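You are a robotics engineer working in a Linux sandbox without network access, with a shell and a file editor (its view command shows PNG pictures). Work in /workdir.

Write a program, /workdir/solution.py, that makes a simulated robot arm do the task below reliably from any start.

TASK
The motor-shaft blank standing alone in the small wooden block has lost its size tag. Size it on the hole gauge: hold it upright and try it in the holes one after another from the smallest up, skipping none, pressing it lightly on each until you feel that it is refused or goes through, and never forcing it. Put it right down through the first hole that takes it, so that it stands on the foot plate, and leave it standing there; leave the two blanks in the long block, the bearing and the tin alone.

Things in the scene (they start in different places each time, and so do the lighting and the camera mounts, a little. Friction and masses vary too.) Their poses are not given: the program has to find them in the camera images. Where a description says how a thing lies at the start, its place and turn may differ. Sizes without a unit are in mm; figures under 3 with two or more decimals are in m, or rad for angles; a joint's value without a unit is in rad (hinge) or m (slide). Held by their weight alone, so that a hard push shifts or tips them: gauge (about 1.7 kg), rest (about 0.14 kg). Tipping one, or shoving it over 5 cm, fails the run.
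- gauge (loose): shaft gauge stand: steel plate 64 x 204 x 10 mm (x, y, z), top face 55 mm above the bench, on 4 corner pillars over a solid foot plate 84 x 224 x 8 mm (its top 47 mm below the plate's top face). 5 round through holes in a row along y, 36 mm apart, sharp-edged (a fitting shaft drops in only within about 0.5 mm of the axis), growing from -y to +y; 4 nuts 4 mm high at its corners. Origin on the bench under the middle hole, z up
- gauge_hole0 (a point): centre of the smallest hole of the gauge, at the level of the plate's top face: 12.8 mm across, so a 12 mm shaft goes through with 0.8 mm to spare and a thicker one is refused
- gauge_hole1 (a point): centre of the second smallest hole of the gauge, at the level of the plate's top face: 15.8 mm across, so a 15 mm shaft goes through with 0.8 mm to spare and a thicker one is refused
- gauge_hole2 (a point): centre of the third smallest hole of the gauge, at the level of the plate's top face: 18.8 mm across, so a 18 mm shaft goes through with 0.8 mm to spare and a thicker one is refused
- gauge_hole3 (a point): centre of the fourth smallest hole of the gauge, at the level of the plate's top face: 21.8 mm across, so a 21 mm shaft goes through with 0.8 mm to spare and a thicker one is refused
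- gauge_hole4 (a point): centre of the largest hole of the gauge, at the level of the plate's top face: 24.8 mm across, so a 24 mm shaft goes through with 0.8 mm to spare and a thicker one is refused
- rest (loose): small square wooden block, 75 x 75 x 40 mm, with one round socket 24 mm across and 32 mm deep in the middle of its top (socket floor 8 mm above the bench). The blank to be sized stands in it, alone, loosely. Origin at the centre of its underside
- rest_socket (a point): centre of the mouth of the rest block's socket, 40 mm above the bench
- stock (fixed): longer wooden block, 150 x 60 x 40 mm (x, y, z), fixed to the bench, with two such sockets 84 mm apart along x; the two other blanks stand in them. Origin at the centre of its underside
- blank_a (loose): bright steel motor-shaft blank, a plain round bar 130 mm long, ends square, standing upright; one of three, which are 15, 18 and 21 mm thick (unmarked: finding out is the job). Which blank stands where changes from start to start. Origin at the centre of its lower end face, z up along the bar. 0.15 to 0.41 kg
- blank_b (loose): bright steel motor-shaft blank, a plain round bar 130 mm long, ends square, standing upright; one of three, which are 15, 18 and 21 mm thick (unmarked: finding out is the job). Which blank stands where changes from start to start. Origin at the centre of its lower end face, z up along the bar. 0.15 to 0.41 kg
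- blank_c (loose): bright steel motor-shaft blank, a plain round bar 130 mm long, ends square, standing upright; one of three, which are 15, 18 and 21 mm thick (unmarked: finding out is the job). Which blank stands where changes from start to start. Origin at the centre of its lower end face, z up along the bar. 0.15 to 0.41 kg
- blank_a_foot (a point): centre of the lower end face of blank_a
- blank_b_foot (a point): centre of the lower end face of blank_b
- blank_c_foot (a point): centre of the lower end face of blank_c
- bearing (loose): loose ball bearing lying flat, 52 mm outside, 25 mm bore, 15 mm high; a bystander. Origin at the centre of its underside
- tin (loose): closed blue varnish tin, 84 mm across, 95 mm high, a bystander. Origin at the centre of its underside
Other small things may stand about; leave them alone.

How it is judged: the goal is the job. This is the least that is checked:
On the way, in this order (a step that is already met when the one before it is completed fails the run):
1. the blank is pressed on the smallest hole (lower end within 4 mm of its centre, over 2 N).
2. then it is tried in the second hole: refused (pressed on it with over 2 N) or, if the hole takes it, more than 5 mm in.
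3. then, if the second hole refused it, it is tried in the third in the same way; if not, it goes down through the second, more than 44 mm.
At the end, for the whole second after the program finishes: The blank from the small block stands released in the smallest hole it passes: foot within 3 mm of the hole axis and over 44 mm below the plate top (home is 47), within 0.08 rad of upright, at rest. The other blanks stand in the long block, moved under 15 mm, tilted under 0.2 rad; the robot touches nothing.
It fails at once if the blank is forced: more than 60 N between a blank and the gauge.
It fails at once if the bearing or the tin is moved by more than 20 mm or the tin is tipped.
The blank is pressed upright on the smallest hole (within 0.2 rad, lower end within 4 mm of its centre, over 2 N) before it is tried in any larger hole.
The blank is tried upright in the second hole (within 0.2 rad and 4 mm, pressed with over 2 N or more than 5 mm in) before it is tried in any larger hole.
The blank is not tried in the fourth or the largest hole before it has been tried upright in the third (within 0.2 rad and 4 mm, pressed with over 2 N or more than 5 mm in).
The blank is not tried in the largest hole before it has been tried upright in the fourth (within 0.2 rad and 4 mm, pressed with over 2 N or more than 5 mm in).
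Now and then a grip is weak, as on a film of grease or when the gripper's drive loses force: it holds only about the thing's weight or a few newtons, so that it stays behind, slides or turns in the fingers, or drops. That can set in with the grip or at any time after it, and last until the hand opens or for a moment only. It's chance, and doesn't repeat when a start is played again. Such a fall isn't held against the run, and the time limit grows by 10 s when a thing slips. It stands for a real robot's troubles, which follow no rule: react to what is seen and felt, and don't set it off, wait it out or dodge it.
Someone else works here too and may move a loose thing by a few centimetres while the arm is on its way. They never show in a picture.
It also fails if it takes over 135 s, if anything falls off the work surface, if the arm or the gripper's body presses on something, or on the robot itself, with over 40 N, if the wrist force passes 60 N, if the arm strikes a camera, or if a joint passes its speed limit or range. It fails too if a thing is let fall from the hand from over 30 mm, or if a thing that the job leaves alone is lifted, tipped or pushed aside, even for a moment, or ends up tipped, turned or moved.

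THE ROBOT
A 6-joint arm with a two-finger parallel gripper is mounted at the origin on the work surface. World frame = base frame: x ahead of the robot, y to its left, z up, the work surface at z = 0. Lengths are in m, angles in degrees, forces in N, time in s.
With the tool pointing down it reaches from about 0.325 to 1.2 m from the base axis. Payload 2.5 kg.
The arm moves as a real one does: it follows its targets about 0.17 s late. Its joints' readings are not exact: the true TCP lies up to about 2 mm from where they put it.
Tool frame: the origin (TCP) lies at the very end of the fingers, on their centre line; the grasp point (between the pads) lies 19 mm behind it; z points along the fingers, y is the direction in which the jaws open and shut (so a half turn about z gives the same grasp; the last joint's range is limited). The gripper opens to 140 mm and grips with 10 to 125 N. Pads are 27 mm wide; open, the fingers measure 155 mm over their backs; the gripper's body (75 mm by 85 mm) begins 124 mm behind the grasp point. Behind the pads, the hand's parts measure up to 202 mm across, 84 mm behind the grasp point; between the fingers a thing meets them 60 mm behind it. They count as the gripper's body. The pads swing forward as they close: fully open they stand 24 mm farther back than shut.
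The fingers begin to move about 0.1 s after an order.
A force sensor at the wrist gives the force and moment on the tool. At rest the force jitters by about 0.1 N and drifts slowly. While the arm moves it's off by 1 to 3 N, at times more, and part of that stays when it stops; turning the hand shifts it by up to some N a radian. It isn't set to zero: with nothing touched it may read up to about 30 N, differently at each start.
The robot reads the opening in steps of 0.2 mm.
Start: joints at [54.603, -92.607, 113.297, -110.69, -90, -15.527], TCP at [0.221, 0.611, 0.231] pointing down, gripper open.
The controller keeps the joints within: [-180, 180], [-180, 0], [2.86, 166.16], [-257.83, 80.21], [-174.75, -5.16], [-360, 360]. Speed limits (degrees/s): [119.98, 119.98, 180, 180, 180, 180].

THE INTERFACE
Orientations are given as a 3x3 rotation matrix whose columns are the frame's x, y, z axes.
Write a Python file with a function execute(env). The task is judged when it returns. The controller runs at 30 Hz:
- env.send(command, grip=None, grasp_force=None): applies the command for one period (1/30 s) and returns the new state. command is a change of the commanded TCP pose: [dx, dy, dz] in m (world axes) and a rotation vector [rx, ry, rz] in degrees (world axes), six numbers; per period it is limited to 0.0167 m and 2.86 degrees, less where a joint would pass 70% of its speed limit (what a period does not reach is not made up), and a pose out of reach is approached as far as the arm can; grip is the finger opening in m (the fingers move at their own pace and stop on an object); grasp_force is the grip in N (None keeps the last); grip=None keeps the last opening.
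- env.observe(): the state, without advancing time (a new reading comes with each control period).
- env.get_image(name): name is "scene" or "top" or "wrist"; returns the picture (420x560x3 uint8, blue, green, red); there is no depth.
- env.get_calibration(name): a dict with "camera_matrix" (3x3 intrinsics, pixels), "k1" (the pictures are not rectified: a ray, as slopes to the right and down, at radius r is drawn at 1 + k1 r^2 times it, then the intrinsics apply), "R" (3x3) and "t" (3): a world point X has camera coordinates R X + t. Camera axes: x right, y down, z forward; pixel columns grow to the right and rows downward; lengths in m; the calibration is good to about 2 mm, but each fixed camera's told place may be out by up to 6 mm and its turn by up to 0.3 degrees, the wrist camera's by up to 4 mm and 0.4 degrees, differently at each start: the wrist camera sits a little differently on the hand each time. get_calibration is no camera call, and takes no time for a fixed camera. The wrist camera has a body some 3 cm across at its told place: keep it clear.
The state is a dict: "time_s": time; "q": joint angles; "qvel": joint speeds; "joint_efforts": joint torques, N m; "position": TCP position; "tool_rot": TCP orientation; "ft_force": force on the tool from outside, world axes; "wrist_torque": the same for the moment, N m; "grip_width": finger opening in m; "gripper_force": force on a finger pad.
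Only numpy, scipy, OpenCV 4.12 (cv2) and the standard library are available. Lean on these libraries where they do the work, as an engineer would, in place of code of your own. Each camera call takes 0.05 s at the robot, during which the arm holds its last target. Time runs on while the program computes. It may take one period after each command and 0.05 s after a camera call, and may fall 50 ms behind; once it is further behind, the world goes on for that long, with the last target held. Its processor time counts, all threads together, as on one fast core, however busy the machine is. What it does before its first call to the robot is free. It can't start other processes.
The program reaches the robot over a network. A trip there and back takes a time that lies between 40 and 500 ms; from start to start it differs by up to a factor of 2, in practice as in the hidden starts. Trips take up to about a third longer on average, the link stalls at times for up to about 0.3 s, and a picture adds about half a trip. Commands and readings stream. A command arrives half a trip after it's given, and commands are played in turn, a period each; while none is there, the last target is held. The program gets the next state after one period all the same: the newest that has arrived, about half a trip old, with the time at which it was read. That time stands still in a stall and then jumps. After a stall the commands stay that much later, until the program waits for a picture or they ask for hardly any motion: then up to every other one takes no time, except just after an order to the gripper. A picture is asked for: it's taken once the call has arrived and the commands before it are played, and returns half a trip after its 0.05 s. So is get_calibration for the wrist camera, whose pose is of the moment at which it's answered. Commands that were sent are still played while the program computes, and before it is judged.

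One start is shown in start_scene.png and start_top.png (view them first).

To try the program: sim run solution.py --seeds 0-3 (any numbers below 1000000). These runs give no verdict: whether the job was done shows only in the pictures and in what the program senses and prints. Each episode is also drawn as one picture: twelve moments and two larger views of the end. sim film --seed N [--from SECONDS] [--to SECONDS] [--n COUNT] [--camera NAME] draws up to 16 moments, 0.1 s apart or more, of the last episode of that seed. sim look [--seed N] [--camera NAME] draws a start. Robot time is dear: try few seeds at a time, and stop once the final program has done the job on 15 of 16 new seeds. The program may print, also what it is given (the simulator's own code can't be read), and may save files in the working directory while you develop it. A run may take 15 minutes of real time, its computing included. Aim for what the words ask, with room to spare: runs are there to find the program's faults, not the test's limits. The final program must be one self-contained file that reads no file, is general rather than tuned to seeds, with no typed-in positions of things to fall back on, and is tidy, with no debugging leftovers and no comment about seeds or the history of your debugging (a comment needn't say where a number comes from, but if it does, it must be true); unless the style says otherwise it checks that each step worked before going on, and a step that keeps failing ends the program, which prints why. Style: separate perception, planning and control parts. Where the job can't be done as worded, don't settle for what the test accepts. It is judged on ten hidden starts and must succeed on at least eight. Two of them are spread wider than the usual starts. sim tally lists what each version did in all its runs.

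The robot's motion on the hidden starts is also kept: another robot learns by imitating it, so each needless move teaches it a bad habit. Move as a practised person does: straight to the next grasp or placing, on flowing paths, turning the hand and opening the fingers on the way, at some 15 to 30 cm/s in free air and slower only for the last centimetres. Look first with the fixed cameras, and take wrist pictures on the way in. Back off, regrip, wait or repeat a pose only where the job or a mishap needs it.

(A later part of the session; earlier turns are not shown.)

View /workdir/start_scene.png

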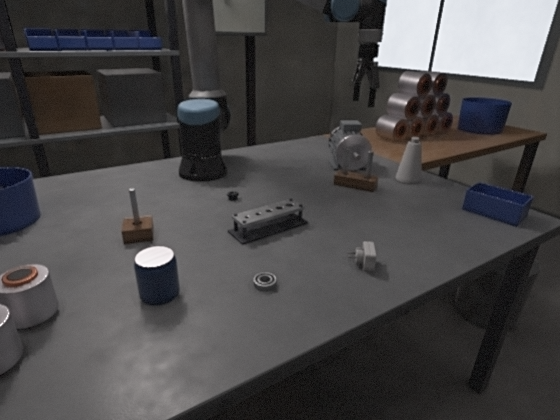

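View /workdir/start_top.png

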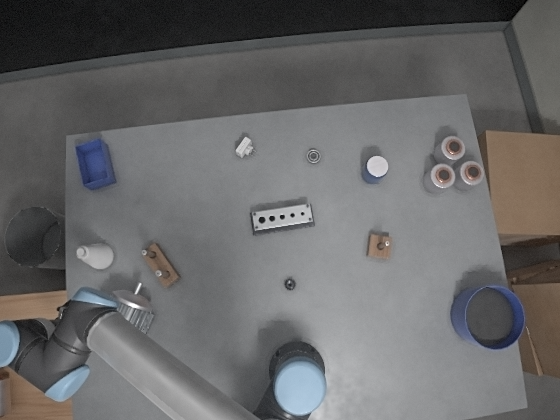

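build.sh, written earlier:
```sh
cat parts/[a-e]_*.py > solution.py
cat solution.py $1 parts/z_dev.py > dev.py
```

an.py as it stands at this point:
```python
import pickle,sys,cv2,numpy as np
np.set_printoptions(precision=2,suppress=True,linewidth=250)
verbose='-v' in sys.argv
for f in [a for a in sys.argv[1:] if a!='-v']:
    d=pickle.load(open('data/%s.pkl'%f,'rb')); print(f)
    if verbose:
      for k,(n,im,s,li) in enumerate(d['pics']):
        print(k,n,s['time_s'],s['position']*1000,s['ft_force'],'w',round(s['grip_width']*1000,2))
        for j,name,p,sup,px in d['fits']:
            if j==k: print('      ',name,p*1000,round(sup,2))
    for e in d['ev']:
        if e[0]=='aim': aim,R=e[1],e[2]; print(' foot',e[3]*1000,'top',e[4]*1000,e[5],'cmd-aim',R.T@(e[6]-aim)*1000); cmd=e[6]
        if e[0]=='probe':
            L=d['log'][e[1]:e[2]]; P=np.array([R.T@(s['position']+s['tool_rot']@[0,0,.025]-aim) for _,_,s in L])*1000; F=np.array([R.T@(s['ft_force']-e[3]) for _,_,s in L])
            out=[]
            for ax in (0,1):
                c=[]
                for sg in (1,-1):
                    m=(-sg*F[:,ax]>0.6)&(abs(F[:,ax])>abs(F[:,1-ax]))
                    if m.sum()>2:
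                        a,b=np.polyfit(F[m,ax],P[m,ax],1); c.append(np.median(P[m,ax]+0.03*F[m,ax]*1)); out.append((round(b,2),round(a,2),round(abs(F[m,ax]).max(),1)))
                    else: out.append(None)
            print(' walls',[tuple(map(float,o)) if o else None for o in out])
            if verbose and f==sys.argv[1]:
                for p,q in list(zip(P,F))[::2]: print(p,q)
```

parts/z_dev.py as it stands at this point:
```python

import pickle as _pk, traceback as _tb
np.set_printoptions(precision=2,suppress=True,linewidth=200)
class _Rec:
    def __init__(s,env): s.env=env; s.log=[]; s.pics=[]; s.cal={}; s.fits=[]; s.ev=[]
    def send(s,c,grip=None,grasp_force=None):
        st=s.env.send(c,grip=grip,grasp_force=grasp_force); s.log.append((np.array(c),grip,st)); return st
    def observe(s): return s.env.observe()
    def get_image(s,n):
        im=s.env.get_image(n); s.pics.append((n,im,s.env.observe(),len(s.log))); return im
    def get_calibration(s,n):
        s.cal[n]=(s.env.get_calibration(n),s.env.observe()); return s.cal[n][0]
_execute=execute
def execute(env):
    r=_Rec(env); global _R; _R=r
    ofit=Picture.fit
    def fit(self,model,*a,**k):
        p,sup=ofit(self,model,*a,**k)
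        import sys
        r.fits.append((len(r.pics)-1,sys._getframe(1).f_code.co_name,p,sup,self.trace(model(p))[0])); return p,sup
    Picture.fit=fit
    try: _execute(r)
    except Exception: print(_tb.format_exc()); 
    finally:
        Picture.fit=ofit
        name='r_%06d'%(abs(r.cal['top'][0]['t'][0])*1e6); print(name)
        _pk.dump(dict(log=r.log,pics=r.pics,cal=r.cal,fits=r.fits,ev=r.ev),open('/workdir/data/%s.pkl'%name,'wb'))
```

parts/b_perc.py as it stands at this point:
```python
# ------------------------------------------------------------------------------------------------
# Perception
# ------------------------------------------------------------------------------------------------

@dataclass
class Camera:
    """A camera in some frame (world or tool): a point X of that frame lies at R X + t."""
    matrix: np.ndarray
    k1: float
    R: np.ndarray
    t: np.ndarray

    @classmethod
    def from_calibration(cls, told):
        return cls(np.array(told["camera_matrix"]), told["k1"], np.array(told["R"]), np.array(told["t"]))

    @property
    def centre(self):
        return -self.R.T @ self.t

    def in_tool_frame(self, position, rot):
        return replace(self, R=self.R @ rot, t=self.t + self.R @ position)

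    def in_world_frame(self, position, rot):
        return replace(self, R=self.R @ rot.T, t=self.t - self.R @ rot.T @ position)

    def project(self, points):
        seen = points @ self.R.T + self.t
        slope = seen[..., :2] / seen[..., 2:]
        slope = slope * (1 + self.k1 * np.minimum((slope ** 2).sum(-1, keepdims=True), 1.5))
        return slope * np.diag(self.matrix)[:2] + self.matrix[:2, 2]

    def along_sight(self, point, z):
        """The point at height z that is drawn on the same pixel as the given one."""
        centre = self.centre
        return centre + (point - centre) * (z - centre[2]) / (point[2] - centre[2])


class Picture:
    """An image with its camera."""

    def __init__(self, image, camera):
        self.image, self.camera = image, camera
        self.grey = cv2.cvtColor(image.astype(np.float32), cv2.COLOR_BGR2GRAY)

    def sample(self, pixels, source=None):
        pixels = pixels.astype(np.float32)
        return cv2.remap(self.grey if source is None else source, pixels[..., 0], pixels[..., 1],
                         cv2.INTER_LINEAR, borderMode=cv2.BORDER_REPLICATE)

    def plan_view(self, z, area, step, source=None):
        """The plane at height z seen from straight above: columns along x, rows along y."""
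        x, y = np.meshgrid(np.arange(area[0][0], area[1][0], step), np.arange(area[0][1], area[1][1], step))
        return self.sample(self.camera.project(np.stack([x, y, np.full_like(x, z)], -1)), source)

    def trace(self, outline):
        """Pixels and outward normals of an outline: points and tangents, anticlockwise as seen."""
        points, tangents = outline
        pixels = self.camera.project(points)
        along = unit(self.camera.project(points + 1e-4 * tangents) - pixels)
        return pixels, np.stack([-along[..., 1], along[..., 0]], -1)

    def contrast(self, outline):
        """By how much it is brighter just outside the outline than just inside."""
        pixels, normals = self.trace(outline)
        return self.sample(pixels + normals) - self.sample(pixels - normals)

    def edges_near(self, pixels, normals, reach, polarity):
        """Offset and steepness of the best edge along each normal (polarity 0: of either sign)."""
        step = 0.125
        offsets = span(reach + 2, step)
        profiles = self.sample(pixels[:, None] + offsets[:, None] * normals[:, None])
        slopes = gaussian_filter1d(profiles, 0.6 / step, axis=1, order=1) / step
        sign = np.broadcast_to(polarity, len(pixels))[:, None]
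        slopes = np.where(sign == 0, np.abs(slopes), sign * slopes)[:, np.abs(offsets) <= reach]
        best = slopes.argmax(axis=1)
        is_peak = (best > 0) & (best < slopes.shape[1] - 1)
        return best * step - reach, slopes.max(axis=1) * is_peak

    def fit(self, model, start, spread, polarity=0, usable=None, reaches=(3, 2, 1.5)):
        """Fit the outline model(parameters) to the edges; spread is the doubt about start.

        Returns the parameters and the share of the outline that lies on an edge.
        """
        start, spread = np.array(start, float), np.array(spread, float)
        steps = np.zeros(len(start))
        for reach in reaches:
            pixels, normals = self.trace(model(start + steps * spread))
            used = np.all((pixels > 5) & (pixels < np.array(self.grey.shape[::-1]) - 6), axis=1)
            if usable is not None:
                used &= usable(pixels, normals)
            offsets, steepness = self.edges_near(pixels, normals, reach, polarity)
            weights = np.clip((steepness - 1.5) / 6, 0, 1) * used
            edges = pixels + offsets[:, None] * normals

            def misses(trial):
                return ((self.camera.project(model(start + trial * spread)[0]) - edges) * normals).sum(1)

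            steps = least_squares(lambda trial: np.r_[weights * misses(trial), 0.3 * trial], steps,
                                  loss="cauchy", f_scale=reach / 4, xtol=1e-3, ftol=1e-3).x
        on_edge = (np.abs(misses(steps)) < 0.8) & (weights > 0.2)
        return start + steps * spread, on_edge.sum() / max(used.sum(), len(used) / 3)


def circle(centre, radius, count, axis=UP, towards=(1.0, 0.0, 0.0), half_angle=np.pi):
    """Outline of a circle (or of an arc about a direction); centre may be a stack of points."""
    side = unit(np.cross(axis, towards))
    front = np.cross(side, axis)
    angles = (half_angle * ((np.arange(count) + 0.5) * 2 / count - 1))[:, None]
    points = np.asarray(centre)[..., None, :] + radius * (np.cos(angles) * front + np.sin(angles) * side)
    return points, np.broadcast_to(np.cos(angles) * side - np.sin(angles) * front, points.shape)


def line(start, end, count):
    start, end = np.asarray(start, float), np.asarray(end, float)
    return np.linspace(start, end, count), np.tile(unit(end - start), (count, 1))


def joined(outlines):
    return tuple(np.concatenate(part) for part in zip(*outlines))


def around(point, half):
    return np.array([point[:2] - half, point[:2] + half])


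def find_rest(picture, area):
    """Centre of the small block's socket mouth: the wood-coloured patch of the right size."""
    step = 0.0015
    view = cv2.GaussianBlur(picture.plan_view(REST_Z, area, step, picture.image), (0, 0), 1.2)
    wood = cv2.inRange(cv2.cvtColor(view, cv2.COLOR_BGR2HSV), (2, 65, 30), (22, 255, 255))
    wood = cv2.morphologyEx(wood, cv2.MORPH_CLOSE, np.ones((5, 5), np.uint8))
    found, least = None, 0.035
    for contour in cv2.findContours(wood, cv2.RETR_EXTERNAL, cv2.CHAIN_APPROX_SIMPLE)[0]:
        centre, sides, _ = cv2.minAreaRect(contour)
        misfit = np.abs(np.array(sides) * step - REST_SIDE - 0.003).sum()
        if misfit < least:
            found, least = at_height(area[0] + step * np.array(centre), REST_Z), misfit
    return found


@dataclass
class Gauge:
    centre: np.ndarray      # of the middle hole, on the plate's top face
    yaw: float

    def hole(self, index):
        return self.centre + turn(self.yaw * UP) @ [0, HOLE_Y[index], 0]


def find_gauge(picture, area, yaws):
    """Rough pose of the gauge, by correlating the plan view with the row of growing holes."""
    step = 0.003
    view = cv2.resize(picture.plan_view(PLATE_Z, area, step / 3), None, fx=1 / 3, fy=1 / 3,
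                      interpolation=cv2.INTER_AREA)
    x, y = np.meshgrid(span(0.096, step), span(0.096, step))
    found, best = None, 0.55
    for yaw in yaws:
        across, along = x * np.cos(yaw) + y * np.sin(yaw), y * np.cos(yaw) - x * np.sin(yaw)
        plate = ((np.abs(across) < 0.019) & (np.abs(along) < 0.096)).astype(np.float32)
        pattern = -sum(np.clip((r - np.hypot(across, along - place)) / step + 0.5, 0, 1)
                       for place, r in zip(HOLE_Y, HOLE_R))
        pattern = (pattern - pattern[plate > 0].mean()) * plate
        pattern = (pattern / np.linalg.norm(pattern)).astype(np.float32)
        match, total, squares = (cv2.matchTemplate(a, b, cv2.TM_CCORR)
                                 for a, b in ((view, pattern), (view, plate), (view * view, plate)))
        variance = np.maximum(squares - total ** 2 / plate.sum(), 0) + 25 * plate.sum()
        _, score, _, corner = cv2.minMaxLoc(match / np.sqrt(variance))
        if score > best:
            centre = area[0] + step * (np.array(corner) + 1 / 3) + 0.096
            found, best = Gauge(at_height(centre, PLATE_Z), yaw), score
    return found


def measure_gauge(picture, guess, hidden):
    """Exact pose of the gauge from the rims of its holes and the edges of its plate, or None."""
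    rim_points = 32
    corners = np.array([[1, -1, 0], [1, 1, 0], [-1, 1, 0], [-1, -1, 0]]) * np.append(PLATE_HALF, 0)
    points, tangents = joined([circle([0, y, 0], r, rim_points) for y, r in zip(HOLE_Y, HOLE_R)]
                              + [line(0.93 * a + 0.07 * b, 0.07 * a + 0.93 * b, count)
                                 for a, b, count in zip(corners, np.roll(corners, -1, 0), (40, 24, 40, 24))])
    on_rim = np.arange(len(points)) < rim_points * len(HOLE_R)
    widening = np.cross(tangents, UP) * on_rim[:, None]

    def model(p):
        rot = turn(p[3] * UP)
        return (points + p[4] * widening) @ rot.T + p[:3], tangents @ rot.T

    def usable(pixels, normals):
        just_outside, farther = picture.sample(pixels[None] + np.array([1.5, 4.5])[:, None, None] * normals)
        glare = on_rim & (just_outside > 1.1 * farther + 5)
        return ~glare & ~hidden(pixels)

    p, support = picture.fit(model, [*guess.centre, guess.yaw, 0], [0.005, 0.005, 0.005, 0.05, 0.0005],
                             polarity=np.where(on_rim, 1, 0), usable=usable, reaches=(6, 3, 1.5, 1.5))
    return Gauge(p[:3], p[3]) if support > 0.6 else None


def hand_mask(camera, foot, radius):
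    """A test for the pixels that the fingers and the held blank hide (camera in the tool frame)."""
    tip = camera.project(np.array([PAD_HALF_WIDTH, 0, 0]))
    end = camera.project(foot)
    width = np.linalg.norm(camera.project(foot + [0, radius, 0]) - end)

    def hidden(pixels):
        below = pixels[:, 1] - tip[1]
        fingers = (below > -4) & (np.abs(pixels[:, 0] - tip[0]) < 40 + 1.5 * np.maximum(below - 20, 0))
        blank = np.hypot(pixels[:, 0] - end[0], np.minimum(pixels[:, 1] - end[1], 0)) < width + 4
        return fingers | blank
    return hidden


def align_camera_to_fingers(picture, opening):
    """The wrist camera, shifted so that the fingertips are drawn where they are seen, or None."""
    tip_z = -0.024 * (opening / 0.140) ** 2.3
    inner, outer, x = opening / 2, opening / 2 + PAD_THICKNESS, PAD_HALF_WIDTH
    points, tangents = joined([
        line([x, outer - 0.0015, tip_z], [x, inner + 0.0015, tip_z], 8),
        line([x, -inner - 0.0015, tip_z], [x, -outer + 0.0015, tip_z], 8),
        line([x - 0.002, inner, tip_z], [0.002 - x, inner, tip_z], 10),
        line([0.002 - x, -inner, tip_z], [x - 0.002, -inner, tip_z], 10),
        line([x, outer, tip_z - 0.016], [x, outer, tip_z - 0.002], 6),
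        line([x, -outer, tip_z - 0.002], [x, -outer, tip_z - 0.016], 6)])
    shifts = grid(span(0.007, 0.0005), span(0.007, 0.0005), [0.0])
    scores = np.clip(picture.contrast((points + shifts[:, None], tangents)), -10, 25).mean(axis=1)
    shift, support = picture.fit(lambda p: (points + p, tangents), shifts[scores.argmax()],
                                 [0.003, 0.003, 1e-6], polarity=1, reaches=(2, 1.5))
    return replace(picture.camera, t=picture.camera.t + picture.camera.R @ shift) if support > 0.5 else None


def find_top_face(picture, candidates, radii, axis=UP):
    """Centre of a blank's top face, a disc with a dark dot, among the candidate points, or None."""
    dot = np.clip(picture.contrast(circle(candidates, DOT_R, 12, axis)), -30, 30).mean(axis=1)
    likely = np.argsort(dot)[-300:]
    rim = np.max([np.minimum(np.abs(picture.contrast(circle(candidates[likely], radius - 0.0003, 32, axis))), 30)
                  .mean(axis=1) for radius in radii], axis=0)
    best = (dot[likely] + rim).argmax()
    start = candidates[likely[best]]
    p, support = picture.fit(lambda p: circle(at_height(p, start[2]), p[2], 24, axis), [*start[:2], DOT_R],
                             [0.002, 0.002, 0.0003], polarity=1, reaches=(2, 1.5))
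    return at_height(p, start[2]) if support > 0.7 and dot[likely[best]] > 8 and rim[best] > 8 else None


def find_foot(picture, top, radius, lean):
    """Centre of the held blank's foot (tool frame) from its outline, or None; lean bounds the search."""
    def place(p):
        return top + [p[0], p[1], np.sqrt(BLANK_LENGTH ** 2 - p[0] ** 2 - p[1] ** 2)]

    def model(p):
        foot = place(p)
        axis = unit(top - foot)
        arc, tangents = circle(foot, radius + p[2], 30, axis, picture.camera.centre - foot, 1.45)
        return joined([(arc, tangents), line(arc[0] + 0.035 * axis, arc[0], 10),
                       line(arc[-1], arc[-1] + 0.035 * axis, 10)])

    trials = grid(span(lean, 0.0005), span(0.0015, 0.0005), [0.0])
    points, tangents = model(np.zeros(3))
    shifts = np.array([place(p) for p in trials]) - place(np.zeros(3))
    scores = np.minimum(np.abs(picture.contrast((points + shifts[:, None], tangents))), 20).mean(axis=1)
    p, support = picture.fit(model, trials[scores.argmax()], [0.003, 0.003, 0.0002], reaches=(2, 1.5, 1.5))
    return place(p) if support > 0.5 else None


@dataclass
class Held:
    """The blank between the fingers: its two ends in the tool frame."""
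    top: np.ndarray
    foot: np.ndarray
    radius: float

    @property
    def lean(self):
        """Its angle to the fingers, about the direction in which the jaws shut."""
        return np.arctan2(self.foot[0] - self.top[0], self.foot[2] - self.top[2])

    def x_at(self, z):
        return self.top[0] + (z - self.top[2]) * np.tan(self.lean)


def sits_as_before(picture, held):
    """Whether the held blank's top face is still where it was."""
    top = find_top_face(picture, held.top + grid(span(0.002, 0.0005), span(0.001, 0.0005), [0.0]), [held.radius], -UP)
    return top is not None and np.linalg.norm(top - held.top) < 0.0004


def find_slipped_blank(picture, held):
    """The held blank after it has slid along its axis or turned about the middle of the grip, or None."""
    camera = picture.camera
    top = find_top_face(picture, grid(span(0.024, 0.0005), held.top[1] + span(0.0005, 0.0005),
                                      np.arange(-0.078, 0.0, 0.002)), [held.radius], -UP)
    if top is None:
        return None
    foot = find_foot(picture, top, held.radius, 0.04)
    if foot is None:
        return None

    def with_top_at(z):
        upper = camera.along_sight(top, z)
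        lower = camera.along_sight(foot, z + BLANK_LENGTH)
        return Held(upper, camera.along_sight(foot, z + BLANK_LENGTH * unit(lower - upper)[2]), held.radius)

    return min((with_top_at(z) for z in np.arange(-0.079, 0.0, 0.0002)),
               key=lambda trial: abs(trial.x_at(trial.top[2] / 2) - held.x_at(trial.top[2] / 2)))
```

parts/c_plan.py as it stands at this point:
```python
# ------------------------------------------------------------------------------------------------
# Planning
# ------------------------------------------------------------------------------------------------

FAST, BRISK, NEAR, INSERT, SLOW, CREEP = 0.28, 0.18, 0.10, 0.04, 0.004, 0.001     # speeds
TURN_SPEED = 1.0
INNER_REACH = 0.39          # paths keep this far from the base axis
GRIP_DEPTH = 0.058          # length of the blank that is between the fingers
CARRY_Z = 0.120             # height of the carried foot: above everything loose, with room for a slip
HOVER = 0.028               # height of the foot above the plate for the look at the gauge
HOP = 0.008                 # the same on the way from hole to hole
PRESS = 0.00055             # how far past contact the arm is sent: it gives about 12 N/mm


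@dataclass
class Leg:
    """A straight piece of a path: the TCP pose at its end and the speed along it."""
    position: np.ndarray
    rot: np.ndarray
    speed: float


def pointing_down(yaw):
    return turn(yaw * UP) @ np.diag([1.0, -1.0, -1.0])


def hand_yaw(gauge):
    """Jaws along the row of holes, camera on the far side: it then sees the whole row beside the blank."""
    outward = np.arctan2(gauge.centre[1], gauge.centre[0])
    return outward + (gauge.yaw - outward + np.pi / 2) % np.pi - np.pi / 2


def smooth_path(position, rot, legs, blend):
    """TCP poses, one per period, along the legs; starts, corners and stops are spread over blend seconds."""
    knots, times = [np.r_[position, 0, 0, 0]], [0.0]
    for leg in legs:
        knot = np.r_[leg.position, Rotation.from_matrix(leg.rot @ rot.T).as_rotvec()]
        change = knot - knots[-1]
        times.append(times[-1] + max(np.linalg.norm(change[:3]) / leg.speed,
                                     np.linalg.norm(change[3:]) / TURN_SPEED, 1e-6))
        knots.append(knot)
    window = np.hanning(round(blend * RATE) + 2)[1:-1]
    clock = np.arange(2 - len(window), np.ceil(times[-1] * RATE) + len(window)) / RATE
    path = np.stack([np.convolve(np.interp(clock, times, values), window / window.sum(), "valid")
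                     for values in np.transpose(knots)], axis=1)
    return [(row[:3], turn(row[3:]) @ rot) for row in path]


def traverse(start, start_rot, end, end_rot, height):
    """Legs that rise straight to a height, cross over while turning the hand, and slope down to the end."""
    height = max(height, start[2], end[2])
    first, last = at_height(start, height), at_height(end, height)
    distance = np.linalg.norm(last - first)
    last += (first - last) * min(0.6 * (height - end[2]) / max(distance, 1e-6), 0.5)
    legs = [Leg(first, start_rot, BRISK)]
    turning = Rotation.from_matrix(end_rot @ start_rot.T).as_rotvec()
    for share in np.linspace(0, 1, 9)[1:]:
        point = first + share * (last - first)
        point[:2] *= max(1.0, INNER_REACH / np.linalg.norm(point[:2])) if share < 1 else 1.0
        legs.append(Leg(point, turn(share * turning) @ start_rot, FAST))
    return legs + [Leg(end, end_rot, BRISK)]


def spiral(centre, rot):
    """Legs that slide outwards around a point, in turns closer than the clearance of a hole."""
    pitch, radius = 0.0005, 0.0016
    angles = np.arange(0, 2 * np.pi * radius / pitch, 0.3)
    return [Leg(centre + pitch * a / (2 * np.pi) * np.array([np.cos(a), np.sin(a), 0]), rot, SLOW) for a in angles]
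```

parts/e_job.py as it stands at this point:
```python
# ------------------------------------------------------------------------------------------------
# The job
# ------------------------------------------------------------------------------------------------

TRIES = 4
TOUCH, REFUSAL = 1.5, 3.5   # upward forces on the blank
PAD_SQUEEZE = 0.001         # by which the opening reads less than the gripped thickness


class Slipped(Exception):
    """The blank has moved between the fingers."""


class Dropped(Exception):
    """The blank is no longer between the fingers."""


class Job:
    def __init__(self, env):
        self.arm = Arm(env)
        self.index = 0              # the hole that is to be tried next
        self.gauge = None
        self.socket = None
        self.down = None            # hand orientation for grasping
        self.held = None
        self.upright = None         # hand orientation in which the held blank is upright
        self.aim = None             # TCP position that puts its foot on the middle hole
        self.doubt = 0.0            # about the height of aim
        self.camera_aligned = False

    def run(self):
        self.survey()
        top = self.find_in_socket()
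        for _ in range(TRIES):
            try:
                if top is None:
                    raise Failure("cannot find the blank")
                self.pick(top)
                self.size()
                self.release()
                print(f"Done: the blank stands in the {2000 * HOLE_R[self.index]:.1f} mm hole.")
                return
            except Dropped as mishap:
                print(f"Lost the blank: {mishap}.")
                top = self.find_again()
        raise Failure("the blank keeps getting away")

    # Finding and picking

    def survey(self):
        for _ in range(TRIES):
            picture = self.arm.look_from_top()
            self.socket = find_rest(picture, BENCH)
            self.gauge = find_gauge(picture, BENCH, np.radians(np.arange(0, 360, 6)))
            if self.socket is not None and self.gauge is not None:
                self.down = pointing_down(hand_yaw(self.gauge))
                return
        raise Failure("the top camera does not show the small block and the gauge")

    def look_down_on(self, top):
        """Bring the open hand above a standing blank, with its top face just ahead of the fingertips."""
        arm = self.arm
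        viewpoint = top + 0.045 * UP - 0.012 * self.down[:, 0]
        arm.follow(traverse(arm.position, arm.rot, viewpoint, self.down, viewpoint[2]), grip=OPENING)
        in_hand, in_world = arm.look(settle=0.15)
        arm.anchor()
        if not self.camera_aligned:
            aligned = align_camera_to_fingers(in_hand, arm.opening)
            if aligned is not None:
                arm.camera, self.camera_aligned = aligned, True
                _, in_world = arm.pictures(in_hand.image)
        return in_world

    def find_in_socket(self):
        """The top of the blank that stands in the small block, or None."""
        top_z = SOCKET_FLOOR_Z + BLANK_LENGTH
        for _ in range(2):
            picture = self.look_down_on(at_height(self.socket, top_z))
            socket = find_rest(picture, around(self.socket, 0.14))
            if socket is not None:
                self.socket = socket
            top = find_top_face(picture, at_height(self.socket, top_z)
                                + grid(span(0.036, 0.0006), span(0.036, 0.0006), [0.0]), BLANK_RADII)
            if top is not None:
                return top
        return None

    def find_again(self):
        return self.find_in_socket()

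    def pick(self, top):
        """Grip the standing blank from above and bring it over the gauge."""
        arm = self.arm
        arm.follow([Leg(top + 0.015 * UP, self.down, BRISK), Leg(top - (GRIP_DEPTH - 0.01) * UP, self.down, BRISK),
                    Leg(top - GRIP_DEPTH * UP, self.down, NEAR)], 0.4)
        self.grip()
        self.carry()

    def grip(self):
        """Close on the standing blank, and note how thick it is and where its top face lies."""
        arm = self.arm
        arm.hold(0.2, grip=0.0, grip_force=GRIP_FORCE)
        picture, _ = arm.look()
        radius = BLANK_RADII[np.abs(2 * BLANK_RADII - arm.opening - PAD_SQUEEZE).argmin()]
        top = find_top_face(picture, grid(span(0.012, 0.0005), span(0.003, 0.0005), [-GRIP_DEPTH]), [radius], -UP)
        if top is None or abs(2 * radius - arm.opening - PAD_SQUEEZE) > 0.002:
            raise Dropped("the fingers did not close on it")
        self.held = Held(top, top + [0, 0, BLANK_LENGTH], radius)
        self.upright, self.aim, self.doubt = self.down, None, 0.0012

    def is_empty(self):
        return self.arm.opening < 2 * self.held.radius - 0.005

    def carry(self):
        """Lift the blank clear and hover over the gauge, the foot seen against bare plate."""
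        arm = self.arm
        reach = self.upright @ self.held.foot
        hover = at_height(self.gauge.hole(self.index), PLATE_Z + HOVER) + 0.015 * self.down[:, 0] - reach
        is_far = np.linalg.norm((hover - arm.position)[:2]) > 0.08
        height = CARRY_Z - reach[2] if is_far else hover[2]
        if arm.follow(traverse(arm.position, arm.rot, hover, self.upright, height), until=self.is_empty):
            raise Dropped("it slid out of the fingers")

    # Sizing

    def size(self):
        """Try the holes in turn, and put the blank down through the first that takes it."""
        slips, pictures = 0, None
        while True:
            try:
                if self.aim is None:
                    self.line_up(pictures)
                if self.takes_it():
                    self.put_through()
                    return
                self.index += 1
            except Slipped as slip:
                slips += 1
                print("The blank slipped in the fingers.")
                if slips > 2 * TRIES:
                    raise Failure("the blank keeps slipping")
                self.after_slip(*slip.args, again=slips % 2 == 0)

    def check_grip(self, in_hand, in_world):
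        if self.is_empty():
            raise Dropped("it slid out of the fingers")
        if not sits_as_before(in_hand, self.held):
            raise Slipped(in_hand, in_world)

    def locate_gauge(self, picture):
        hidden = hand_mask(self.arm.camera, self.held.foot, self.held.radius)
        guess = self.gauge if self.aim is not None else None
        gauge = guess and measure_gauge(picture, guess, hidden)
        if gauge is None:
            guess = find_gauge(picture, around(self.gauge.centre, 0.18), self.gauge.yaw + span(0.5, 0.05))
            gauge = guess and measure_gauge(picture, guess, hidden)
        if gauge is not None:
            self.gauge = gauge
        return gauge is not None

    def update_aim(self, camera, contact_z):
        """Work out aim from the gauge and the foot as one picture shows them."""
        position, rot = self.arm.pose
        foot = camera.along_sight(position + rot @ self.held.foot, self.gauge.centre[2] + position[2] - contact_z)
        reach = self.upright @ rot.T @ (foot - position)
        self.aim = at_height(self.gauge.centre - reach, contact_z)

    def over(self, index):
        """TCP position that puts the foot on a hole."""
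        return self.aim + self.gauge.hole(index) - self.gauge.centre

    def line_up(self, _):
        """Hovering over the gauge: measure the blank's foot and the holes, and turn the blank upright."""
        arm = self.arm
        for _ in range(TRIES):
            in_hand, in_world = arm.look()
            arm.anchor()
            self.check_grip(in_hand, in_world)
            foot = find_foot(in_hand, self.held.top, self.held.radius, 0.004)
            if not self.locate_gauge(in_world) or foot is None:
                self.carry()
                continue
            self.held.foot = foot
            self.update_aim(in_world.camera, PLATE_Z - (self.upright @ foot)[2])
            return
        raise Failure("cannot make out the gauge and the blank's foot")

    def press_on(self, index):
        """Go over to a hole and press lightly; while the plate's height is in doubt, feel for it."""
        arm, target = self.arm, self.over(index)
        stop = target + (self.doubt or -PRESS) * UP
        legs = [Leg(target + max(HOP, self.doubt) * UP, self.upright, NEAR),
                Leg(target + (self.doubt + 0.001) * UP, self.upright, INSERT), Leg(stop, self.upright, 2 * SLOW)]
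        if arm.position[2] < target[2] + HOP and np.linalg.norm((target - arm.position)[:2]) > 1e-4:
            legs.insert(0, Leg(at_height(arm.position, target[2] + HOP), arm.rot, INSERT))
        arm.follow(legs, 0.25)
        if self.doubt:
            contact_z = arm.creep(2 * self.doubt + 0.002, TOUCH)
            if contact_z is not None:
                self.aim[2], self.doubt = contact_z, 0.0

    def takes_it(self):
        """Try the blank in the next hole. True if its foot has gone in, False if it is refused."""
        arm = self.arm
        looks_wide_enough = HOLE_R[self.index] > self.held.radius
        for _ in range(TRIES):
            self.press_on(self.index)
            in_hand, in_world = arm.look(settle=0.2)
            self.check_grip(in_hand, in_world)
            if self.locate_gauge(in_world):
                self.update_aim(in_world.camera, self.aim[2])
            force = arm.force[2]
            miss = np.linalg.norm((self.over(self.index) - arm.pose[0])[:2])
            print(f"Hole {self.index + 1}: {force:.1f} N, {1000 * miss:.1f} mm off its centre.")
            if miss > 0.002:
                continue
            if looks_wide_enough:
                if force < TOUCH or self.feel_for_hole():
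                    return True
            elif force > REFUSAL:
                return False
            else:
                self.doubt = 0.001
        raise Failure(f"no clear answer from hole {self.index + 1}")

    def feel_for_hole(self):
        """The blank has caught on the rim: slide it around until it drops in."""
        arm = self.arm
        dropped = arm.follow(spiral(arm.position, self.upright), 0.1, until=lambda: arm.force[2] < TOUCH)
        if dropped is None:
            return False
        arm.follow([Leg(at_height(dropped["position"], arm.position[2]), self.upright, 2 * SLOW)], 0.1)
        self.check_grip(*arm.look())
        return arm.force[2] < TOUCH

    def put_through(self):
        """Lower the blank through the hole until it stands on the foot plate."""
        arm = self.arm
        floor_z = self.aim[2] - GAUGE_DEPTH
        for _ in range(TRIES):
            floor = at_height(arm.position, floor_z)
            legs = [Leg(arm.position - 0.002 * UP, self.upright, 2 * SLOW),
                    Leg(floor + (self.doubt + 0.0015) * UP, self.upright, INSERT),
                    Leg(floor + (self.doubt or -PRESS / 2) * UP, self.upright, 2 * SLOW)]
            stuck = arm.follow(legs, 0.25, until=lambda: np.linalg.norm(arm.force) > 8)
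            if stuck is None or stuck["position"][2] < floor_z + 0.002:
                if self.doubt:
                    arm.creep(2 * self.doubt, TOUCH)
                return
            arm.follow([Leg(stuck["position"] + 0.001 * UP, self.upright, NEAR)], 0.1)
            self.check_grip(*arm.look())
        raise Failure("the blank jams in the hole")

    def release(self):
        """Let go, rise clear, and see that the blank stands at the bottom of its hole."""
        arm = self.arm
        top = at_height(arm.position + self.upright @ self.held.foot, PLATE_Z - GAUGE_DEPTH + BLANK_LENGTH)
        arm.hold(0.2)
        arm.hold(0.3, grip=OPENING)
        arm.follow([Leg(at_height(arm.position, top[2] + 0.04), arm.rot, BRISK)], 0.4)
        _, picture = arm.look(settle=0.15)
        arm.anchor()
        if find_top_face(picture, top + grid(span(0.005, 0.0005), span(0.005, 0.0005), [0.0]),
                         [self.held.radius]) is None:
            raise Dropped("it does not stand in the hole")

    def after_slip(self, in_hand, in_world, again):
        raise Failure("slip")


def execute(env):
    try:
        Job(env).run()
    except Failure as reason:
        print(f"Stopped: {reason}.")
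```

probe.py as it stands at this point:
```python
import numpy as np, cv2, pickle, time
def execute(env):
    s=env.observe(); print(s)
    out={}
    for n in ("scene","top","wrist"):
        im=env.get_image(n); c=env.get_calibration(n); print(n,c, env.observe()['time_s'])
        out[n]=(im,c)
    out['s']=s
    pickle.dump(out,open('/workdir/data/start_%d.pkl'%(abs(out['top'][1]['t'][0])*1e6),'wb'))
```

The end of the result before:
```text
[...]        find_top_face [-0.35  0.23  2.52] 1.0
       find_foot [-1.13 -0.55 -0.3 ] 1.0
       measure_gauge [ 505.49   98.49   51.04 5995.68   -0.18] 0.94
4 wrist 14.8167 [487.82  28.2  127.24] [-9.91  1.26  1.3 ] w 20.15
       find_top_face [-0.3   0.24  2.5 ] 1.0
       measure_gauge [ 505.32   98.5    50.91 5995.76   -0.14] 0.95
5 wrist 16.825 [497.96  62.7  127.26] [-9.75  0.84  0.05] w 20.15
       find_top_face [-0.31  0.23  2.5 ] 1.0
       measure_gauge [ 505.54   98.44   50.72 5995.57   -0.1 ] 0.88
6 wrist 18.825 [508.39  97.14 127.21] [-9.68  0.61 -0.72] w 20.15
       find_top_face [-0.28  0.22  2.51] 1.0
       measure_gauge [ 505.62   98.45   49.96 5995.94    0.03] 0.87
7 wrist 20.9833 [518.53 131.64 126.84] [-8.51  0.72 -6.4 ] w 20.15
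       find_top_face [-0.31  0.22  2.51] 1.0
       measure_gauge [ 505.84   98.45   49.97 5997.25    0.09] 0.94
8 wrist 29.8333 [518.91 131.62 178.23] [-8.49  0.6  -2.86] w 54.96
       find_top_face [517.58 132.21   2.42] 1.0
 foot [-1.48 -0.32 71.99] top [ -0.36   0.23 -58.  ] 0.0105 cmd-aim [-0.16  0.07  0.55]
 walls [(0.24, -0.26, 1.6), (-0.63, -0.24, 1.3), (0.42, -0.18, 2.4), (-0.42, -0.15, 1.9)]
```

```bash
cd /workdir; cat > ov.py <<'E'
import pickle,sys,cv2,numpy as np
T=[]
for f in sys.argv[1:]:
    d=pickle.load(open('data/%s.pkl'%f,'rb'))
    for j,name,p,sup,px in d['fits']:
        if name=='find_foot':
            col=[]
            for k,draw in ((j,0),(j,1),(min(j+1,len(d['pics'])-1),0)):
                im=d['pics'][k][1];S=7;o=np.array([245,190])
                v=cv2.resize(im[o[1]:o[1]+56,o[0]:o[0]+66],None,fx=S,fy=S,interpolation=cv2.INTER_CUBIC)
                if draw:
                  for q in px: cv2.circle(v,tuple(np.round((q-o+.5)*S-.5).astype(int).tolist()),1,(0,0,255),-1)
                cv2.putText(v,f,(5,15),0,.5,(0,255,255));col.append(v)
            T.append(np.vstack(col))
cv2.imwrite('v.png',np.hstack(T))
E
python3 ov.py r_008507 r_011778 r_030217
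```

View /workdir/v.png

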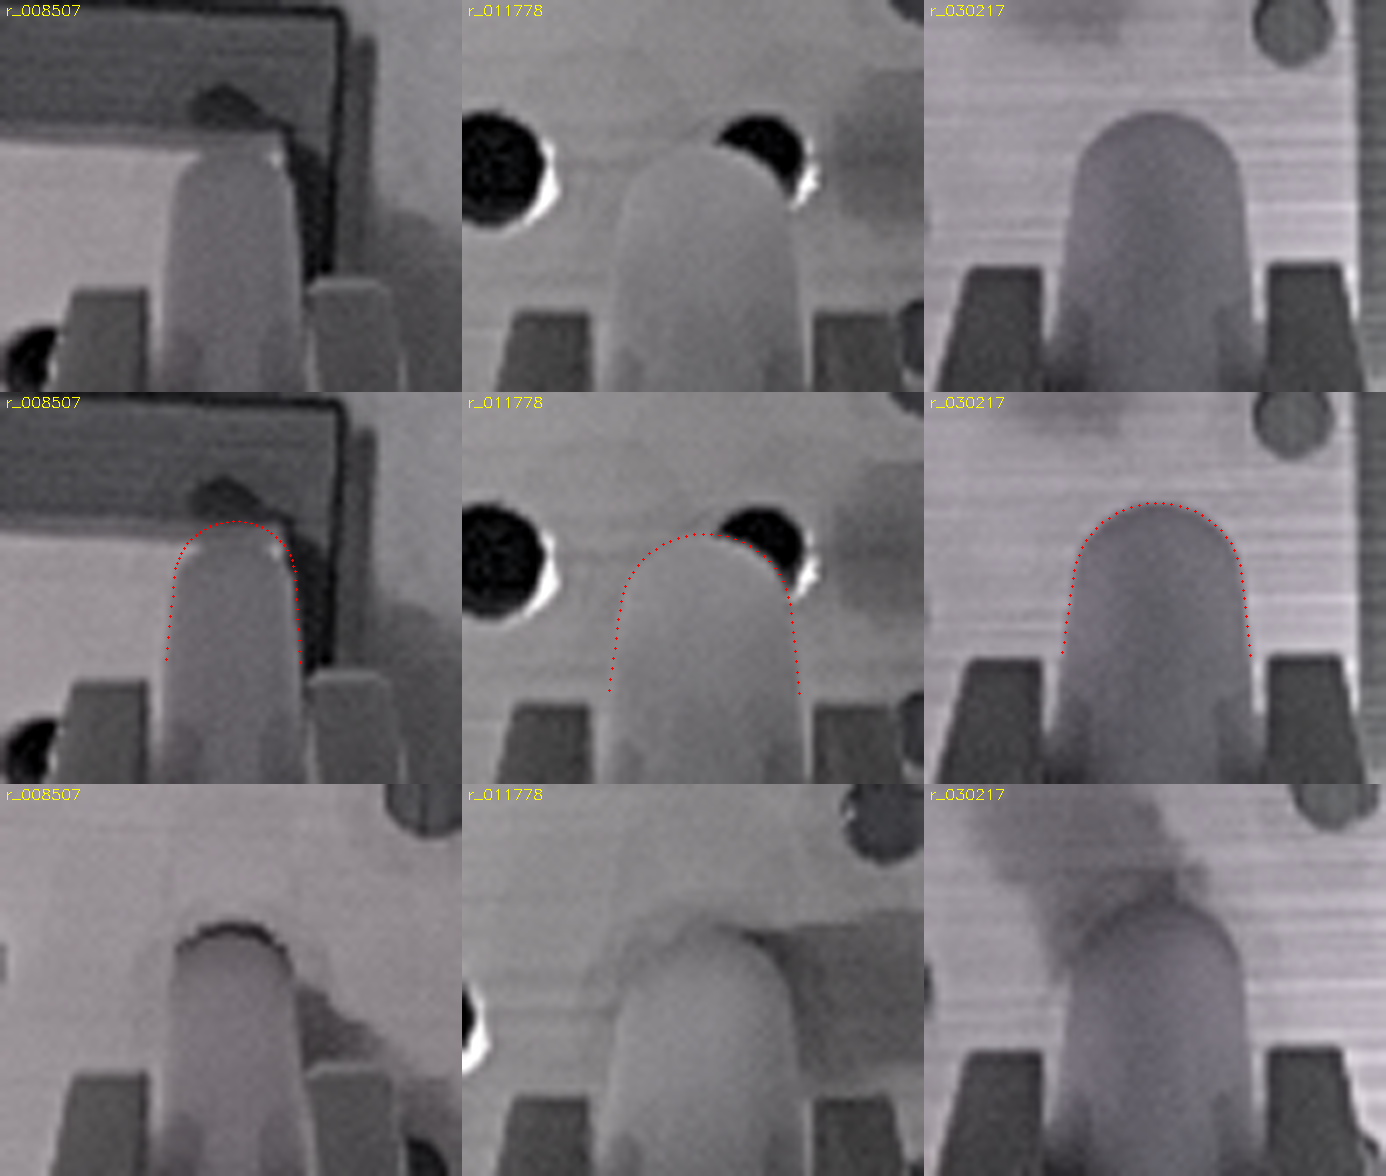

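```bash
cd /workdir; python3 - <<'E'
def sub(f,a,b):
    s=open(f).read(); assert a in s,a; open(f,'w').write(s.replace(a,b))
def between(f,a,b,new):
    s=open(f).read(); i=s.index(a); j=s.index(b,i) if b else len(s); open(f,'w').write(s[:i]+new+s[j:])
P='parts/b_perc.py'
between(P,'    def fit(self','def circle','''    def fit(self, model, start, spread, polarity=0, usable=None, reaches=(2, 1.5)):
        """Fit the outline model(parameters) to the edges; spread is the doubt about start.

        Returns the parameters, the share of the outline that lies on an edge, and the doubt that is left.
        """
        start, spread = np.array(start, float), np.array(spread, float)
        steps = np.zeros(len(start))
        for reach in reaches:
            pixels, normals = self.trace(model(start + steps * spread))
            used = np.all((pixels > 5) & (pixels < np.array(self.grey.shape[::-1]) - 6), axis=1)
            if usable is not None:
                used &= usable(pixels, normals)
            offsets, steepness = self.edges_near(pixels, normals, reach, polarity)
            weights = used * (steepness > 2) * steepness / (np.abs(steepness) + 12)
            edges = pixels + offsets[:, None] * normals

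            def misses(trial):
                return ((self.camera.project(model(start + trial * spread)[0]) - edges) * normals).sum(1)

            result = least_squares(lambda trial: np.r_[weights * misses(trial), EDGE_NOISE * trial], steps,
                                   loss="cauchy", f_scale=reach / 5, xtol=1e-3, ftol=1e-3)
            steps = result.x
        on_edge = (np.abs(misses(steps)) < 0.8) & (weights > 0)
        doubt = EDGE_NOISE * spread * np.sqrt(np.diag(np.linalg.pinv(result.jac.T @ result.jac)))
        return start + steps * spread, on_edge.sum() / max(used.sum(), len(used) / 3), doubt


''')
sub(P,'@dataclass\nclass Camera','EDGE_NOISE = 0.25           # pixels, of a clear edge\n\n\n@dataclass\nclass Camera')
sub(P,'''[0, HOLE_Y[index], 0]
''','''[0, HOLE_Y[index], 0]

    def local(self, points):
        return (points - self.centre) @ turn(self.yaw * UP)

    def is_plain_behind(self, camera, points):
        """Which points are seen against bare plate or the inside of a hole, clear of any edge."""
        x, y, _ = self.local(camera.along_sight(points, self.centre[2])).T
        to_rim = np.abs(np.hypot(x[:, None], y[:, None] - HOLE_Y) - HOLE_R).min(axis=1)
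        by_nut = (np.abs(x) > 0.015) & (np.abs(y) > 0.084)
        return (to_rim > 0.002) & ~by_nut & np.all(np.abs([x, y]).T < PLATE_HALF - 0.003, axis=1)
''')
sub(P,'(z - centre[2]) / (point[2] - centre[2])','(z - centre[2]) / (point[..., 2:] - centre[2])')
sub(P,'p, support = picture.fit(model, [*guess.centre, guess.yaw, 0], [0.005, 0.005, 0.005, 0.05, 0.0005],\n    ','p, support, _ = picture.fit(model, [*guess.centre, guess.yaw, 0], [0.005, 0.005, 0.005, 0.05, 0.0005],\n       ')
sub(P,'''shift, support = picture.fit(lambda p: (points + p, tangents), shifts[scores.argmax()],
                                 [0.003, 0.003, 1e-6], polarity=1, reaches=(2, 1.5))''','''shift, support, _ = picture.fit(lambda p: (points + p, tangents), shifts[scores.argmax()],
                                    [0.003, 0.003, 0], polarity=1)''')
sub(P,'''p, support = picture.fit(lambda p: circle(at_height(p, start[2]), p[2], 24, axis), [*start[:2], DOT_R],
                             [0.002, 0.002, 0.0003], polarity=1, reaches=(2, 1.5))''','''p, support, _ = picture.fit(lambda p: circle(at_height(p, start[2]), p[2], 24, axis), [*start[:2], DOT_R],
                                [0.002, 0.002, 0.0003], polarity=1)''')
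between(P,'def find_foot','@dataclass\nclass Held','''def find_foot(picture, top, radius, leans, is_plain_behind=None):
    """Centre of the held blank's foot (tool frame) from its outline, and the doubt about it.

    leans are the offsets of the foot from the top, along the pads, that are tried. The bright blank
    mirrors its surroundings, so its outline counts only where is_plain_behind vouches for the background.
    """
    def place(p):
        return top + [p[0], p[1], np.sqrt(BLANK_LENGTH ** 2 - p[0] ** 2 - p[1] ** 2)]

    def model(p):
        foot = place(p)
        axis = unit(top - foot)
        arc, tangents = circle(foot, radius, 30, axis, picture.camera.centre - foot, 1.45)
        return joined([(arc, tangents), line(arc[0] + 0.035 * axis, arc[0], 10),
                       line(arc[-1], arc[-1] + 0.035 * axis, 10)])

    def plain(p):
        return np.ones(50, bool) if is_plain_behind is None else is_plain_behind(model(p)[0])

    def score(p):
        return np.minimum(np.abs(picture.contrast(tuple(part[None] for part in model(p)))), 40)[0] @ plain(p)

    start = max(([x, 0.0] for x in leans), key=score)
    p, _, doubt = picture.fit(model, start, [0.001, 0.0005], usable=lambda *_: plain(start), reaches=(2, 1.5, 1.5))
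    return place(p), doubt.max()


''')
sub(P,'''    foot = find_foot(picture, top, held.radius, 0.04)
    if foot is None:
        return None
''','''    foot, _ = find_foot(picture, top, held.radius, span(0.045, 0.0006))
''')
sub('parts/z_dev.py','p,sup=ofit','p,sup,db=ofit');sub('parts/z_dev.py','return p,sup','return p,sup,db');sub('parts/z_dev.py','co_name,p,sup,','co_name,np.r_[p,db[:2]],sup,')
sub('parts/c_plan.py','HOVER = 0.028               # height of the foot above the plate for the look at the gauge','HOVER = 0.033               # height of the foot above a hole from which it is seen against that hole')
J='parts/e_job.py'
sub(J,'''"""Lift the blank clear and hover over the gauge, the foot seen against bare plate."""''','''"""Lift the blank clear and hover over the next hole."""''')
sub(J,' + 0.015 * self.down[:, 0] - reach',' - reach')
between(J,'    def line_up','    def press_on','''    def line_up(self, _):
        """Hovering over the gauge: measure the holes and the blank's foot."""
        arm, held = self.arm, self.held
        for attempt in range(TRIES):
            in_hand, in_world = arm.look()
            arm.anchor()
            self.check_grip(in_hand, in_world)
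            if self.locate_gauge(in_world):
                position, rot = arm.pose
                foot, doubt = find_foot(
                    in_hand, held.top, held.radius, held.foot[0] - held.top[0] + span(0.002, 0.0004),
                    lambda points: self.gauge.is_plain_behind(in_world.camera, position + points @ rot.T))
                print('foot', foot * 1000, doubt * 1000)
                if attempt > 0 and doubt < 0.0003:
                    held.foot = foot
                    self.update_aim(in_world.camera, PLATE_Z - (self.upright @ foot)[2])
                    return
            self.carry()
        raise Failure("cannot make out the gauge and the blank's foot")

''')
between(J,'    def after_slip','def execute','''    def after_slip(self, in_hand, in_world, again):
        raise Failure("slip")


''')
E
sh build.sh parts/y_probe.py; sim run dev.py --seeds 5-10 | grep -v drawn | tee out.txt; python3 an.py $(grep -o 'r_[0-9]*$' out.txt)
```

```text
seed 5: ran (29.71 s, 0.68 s of it while the program computed)
  peaks (forces smoothed over 0.04 s; joint_speed as a share of its limit): {'wrist_N': 5.31, 'joint_speed': 0.36}
  printed:
    foot [-0.73 -0.39 72.  ] 0.15761455719129405
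    foot [-0.62 -0.46 72.  ] 0.1815779061924762
    Hole 1: 5.8 N, 0.6 mm off its centre.
    Hole 2: 5.6 N, 0.4 mm off its centre.
    Hole 3: 0.2 N, 0.1 mm off its centre.
    Done: the blank stands in the 18.8 mm hole.
    r_006915
seed 6: ran (29.27 s, 0.66 s of it while the program computed)
  peaks (forces smoothed over 0.04 s; joint_speed as a share of its limit): {'wrist_N': 7.26, 'joint_speed': 0.29}
  printed:
    foot [-1.38 -0.44 72.  ] 0.1394991148188799
    foot [-0.8  -0.47 72.  ] 0.1178251509005185
    Hole 1: 9.0 N, 0.6 mm off its centre.
    Hole 2: 0.4 N, 0.3 mm off its centre.
    Done: the blank stands in the 15.8 mm hole.
    r_014421
seed 7: ran (13.27 s, 0.51 s of it while the program computed)
  peaks (forces smoothed over 0.04 s; joint_speed as a share of its limit): {'wrist_N': 3.69, 'joint_speed': 0.31}
  printed:
    The blank slipped in the fingers.
    Stopped: slip.
    r_035939
seed 8: ran (28.52 s, 0.65 s of it while the program computed)
  peaks (forces smoothed over 0.04 s; joint_speed as a share of its limit): {'wrist_N': 6.26, 'joint_speed': 0.31}; upsets: ['gauge was moved 16 mm at 10.5 s']
  printed:
    foot [-1.11 -0.08 72.  ] 0.10163391726385111
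    foot [-0.74 -0.12 72.  ] 0.08936803721581475
    Hole 1: 7.7 N, 0.8 mm off its centre.
    Hole 2: -0.1 N, 0.1 mm off its centre.
    Done: the blank stands in the 15.8 mm hole.
    r_025128
seed 9: ran (17.45 s, 0.7 s of it while the program computed)
  peaks (forces smoothed over 0.04 s; joint_speed as a share of its limit): {'wrist_N': 4.22, 'joint_speed': 0.37}; upsets: ['gauge was moved 22 mm at 10.3 s']
  printed:
    Stopped: cannot make out the gauge and the blank's foot.
    r_017510
seed 10: ran (29.2 s, 0.55 s of it while the program computed)
  peaks (forces smoothed over 0.04 s; joint_speed as a share of its limit): {'wrist_N': 5.46, 'joint_speed': 0.36}
  printed:
    foot [-0.61 -0.26 72.  ] 0.11649334525122856
    foot [-0.67 -0.31 72.  ] 0.11065994548405968
    Hole 1: 6.0 N, 0.5 mm off its centre.
    Hole 2: 6.0 N, 0.3 mm off its centre.
    Hole 3: -0.1 N, 0.3 mm off its centre.
    Done: the blank stands in the 18.8 mm hole.
    r_020478
6 run
r_006915
 foot [-0.62 -0.46 72.  ] top [ -0.67   0.11 -58.  ] 0.009 cmd-aim [-0.    0.12  0.55]
 walls [(0.64, -0.21, 1.0), (-0.26, -0.22, 2.0), (0.44, -0.22, 2.3), (-0.19, -0.23, 2.0)]
r_014421
 foot [-0.8  -0.47 72.  ] top [ -1.35  -0.11 -58.  ] 0.0075 cmd-aim [-0.32  0.12  0.55]
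 walls [None, (-0.16, -0.25, 3.1), (0.19, -0.24, 2.9), (-0.33, -0.23, 1.5)]
r_035939
r_025128
 foot [-0.74 -0.12 72.  ] top [ -0.79  -0.3  -58.  ] 0.0075 cmd-aim [0.05 0.02 0.55]
 walls [(0.36, -0.26, 1.9), (-0.38, -0.32, 1.3), (0.25, -0.19, 2.6), (-0.6, -0.24, 1.1)]
r_017510
r_020478
 foot [-0.67 -0.31 72.  ] top [ -0.17   0.47 -58.  ] 0.009 cmd-aim [-0.29  0.11  0.55]
 walls [(0.19, -0.25, 1.1), (-0.73, -0.2, 1.8), (0.57, -0.2, 1.9), (-0.26, -0.17, 2.2)]
```

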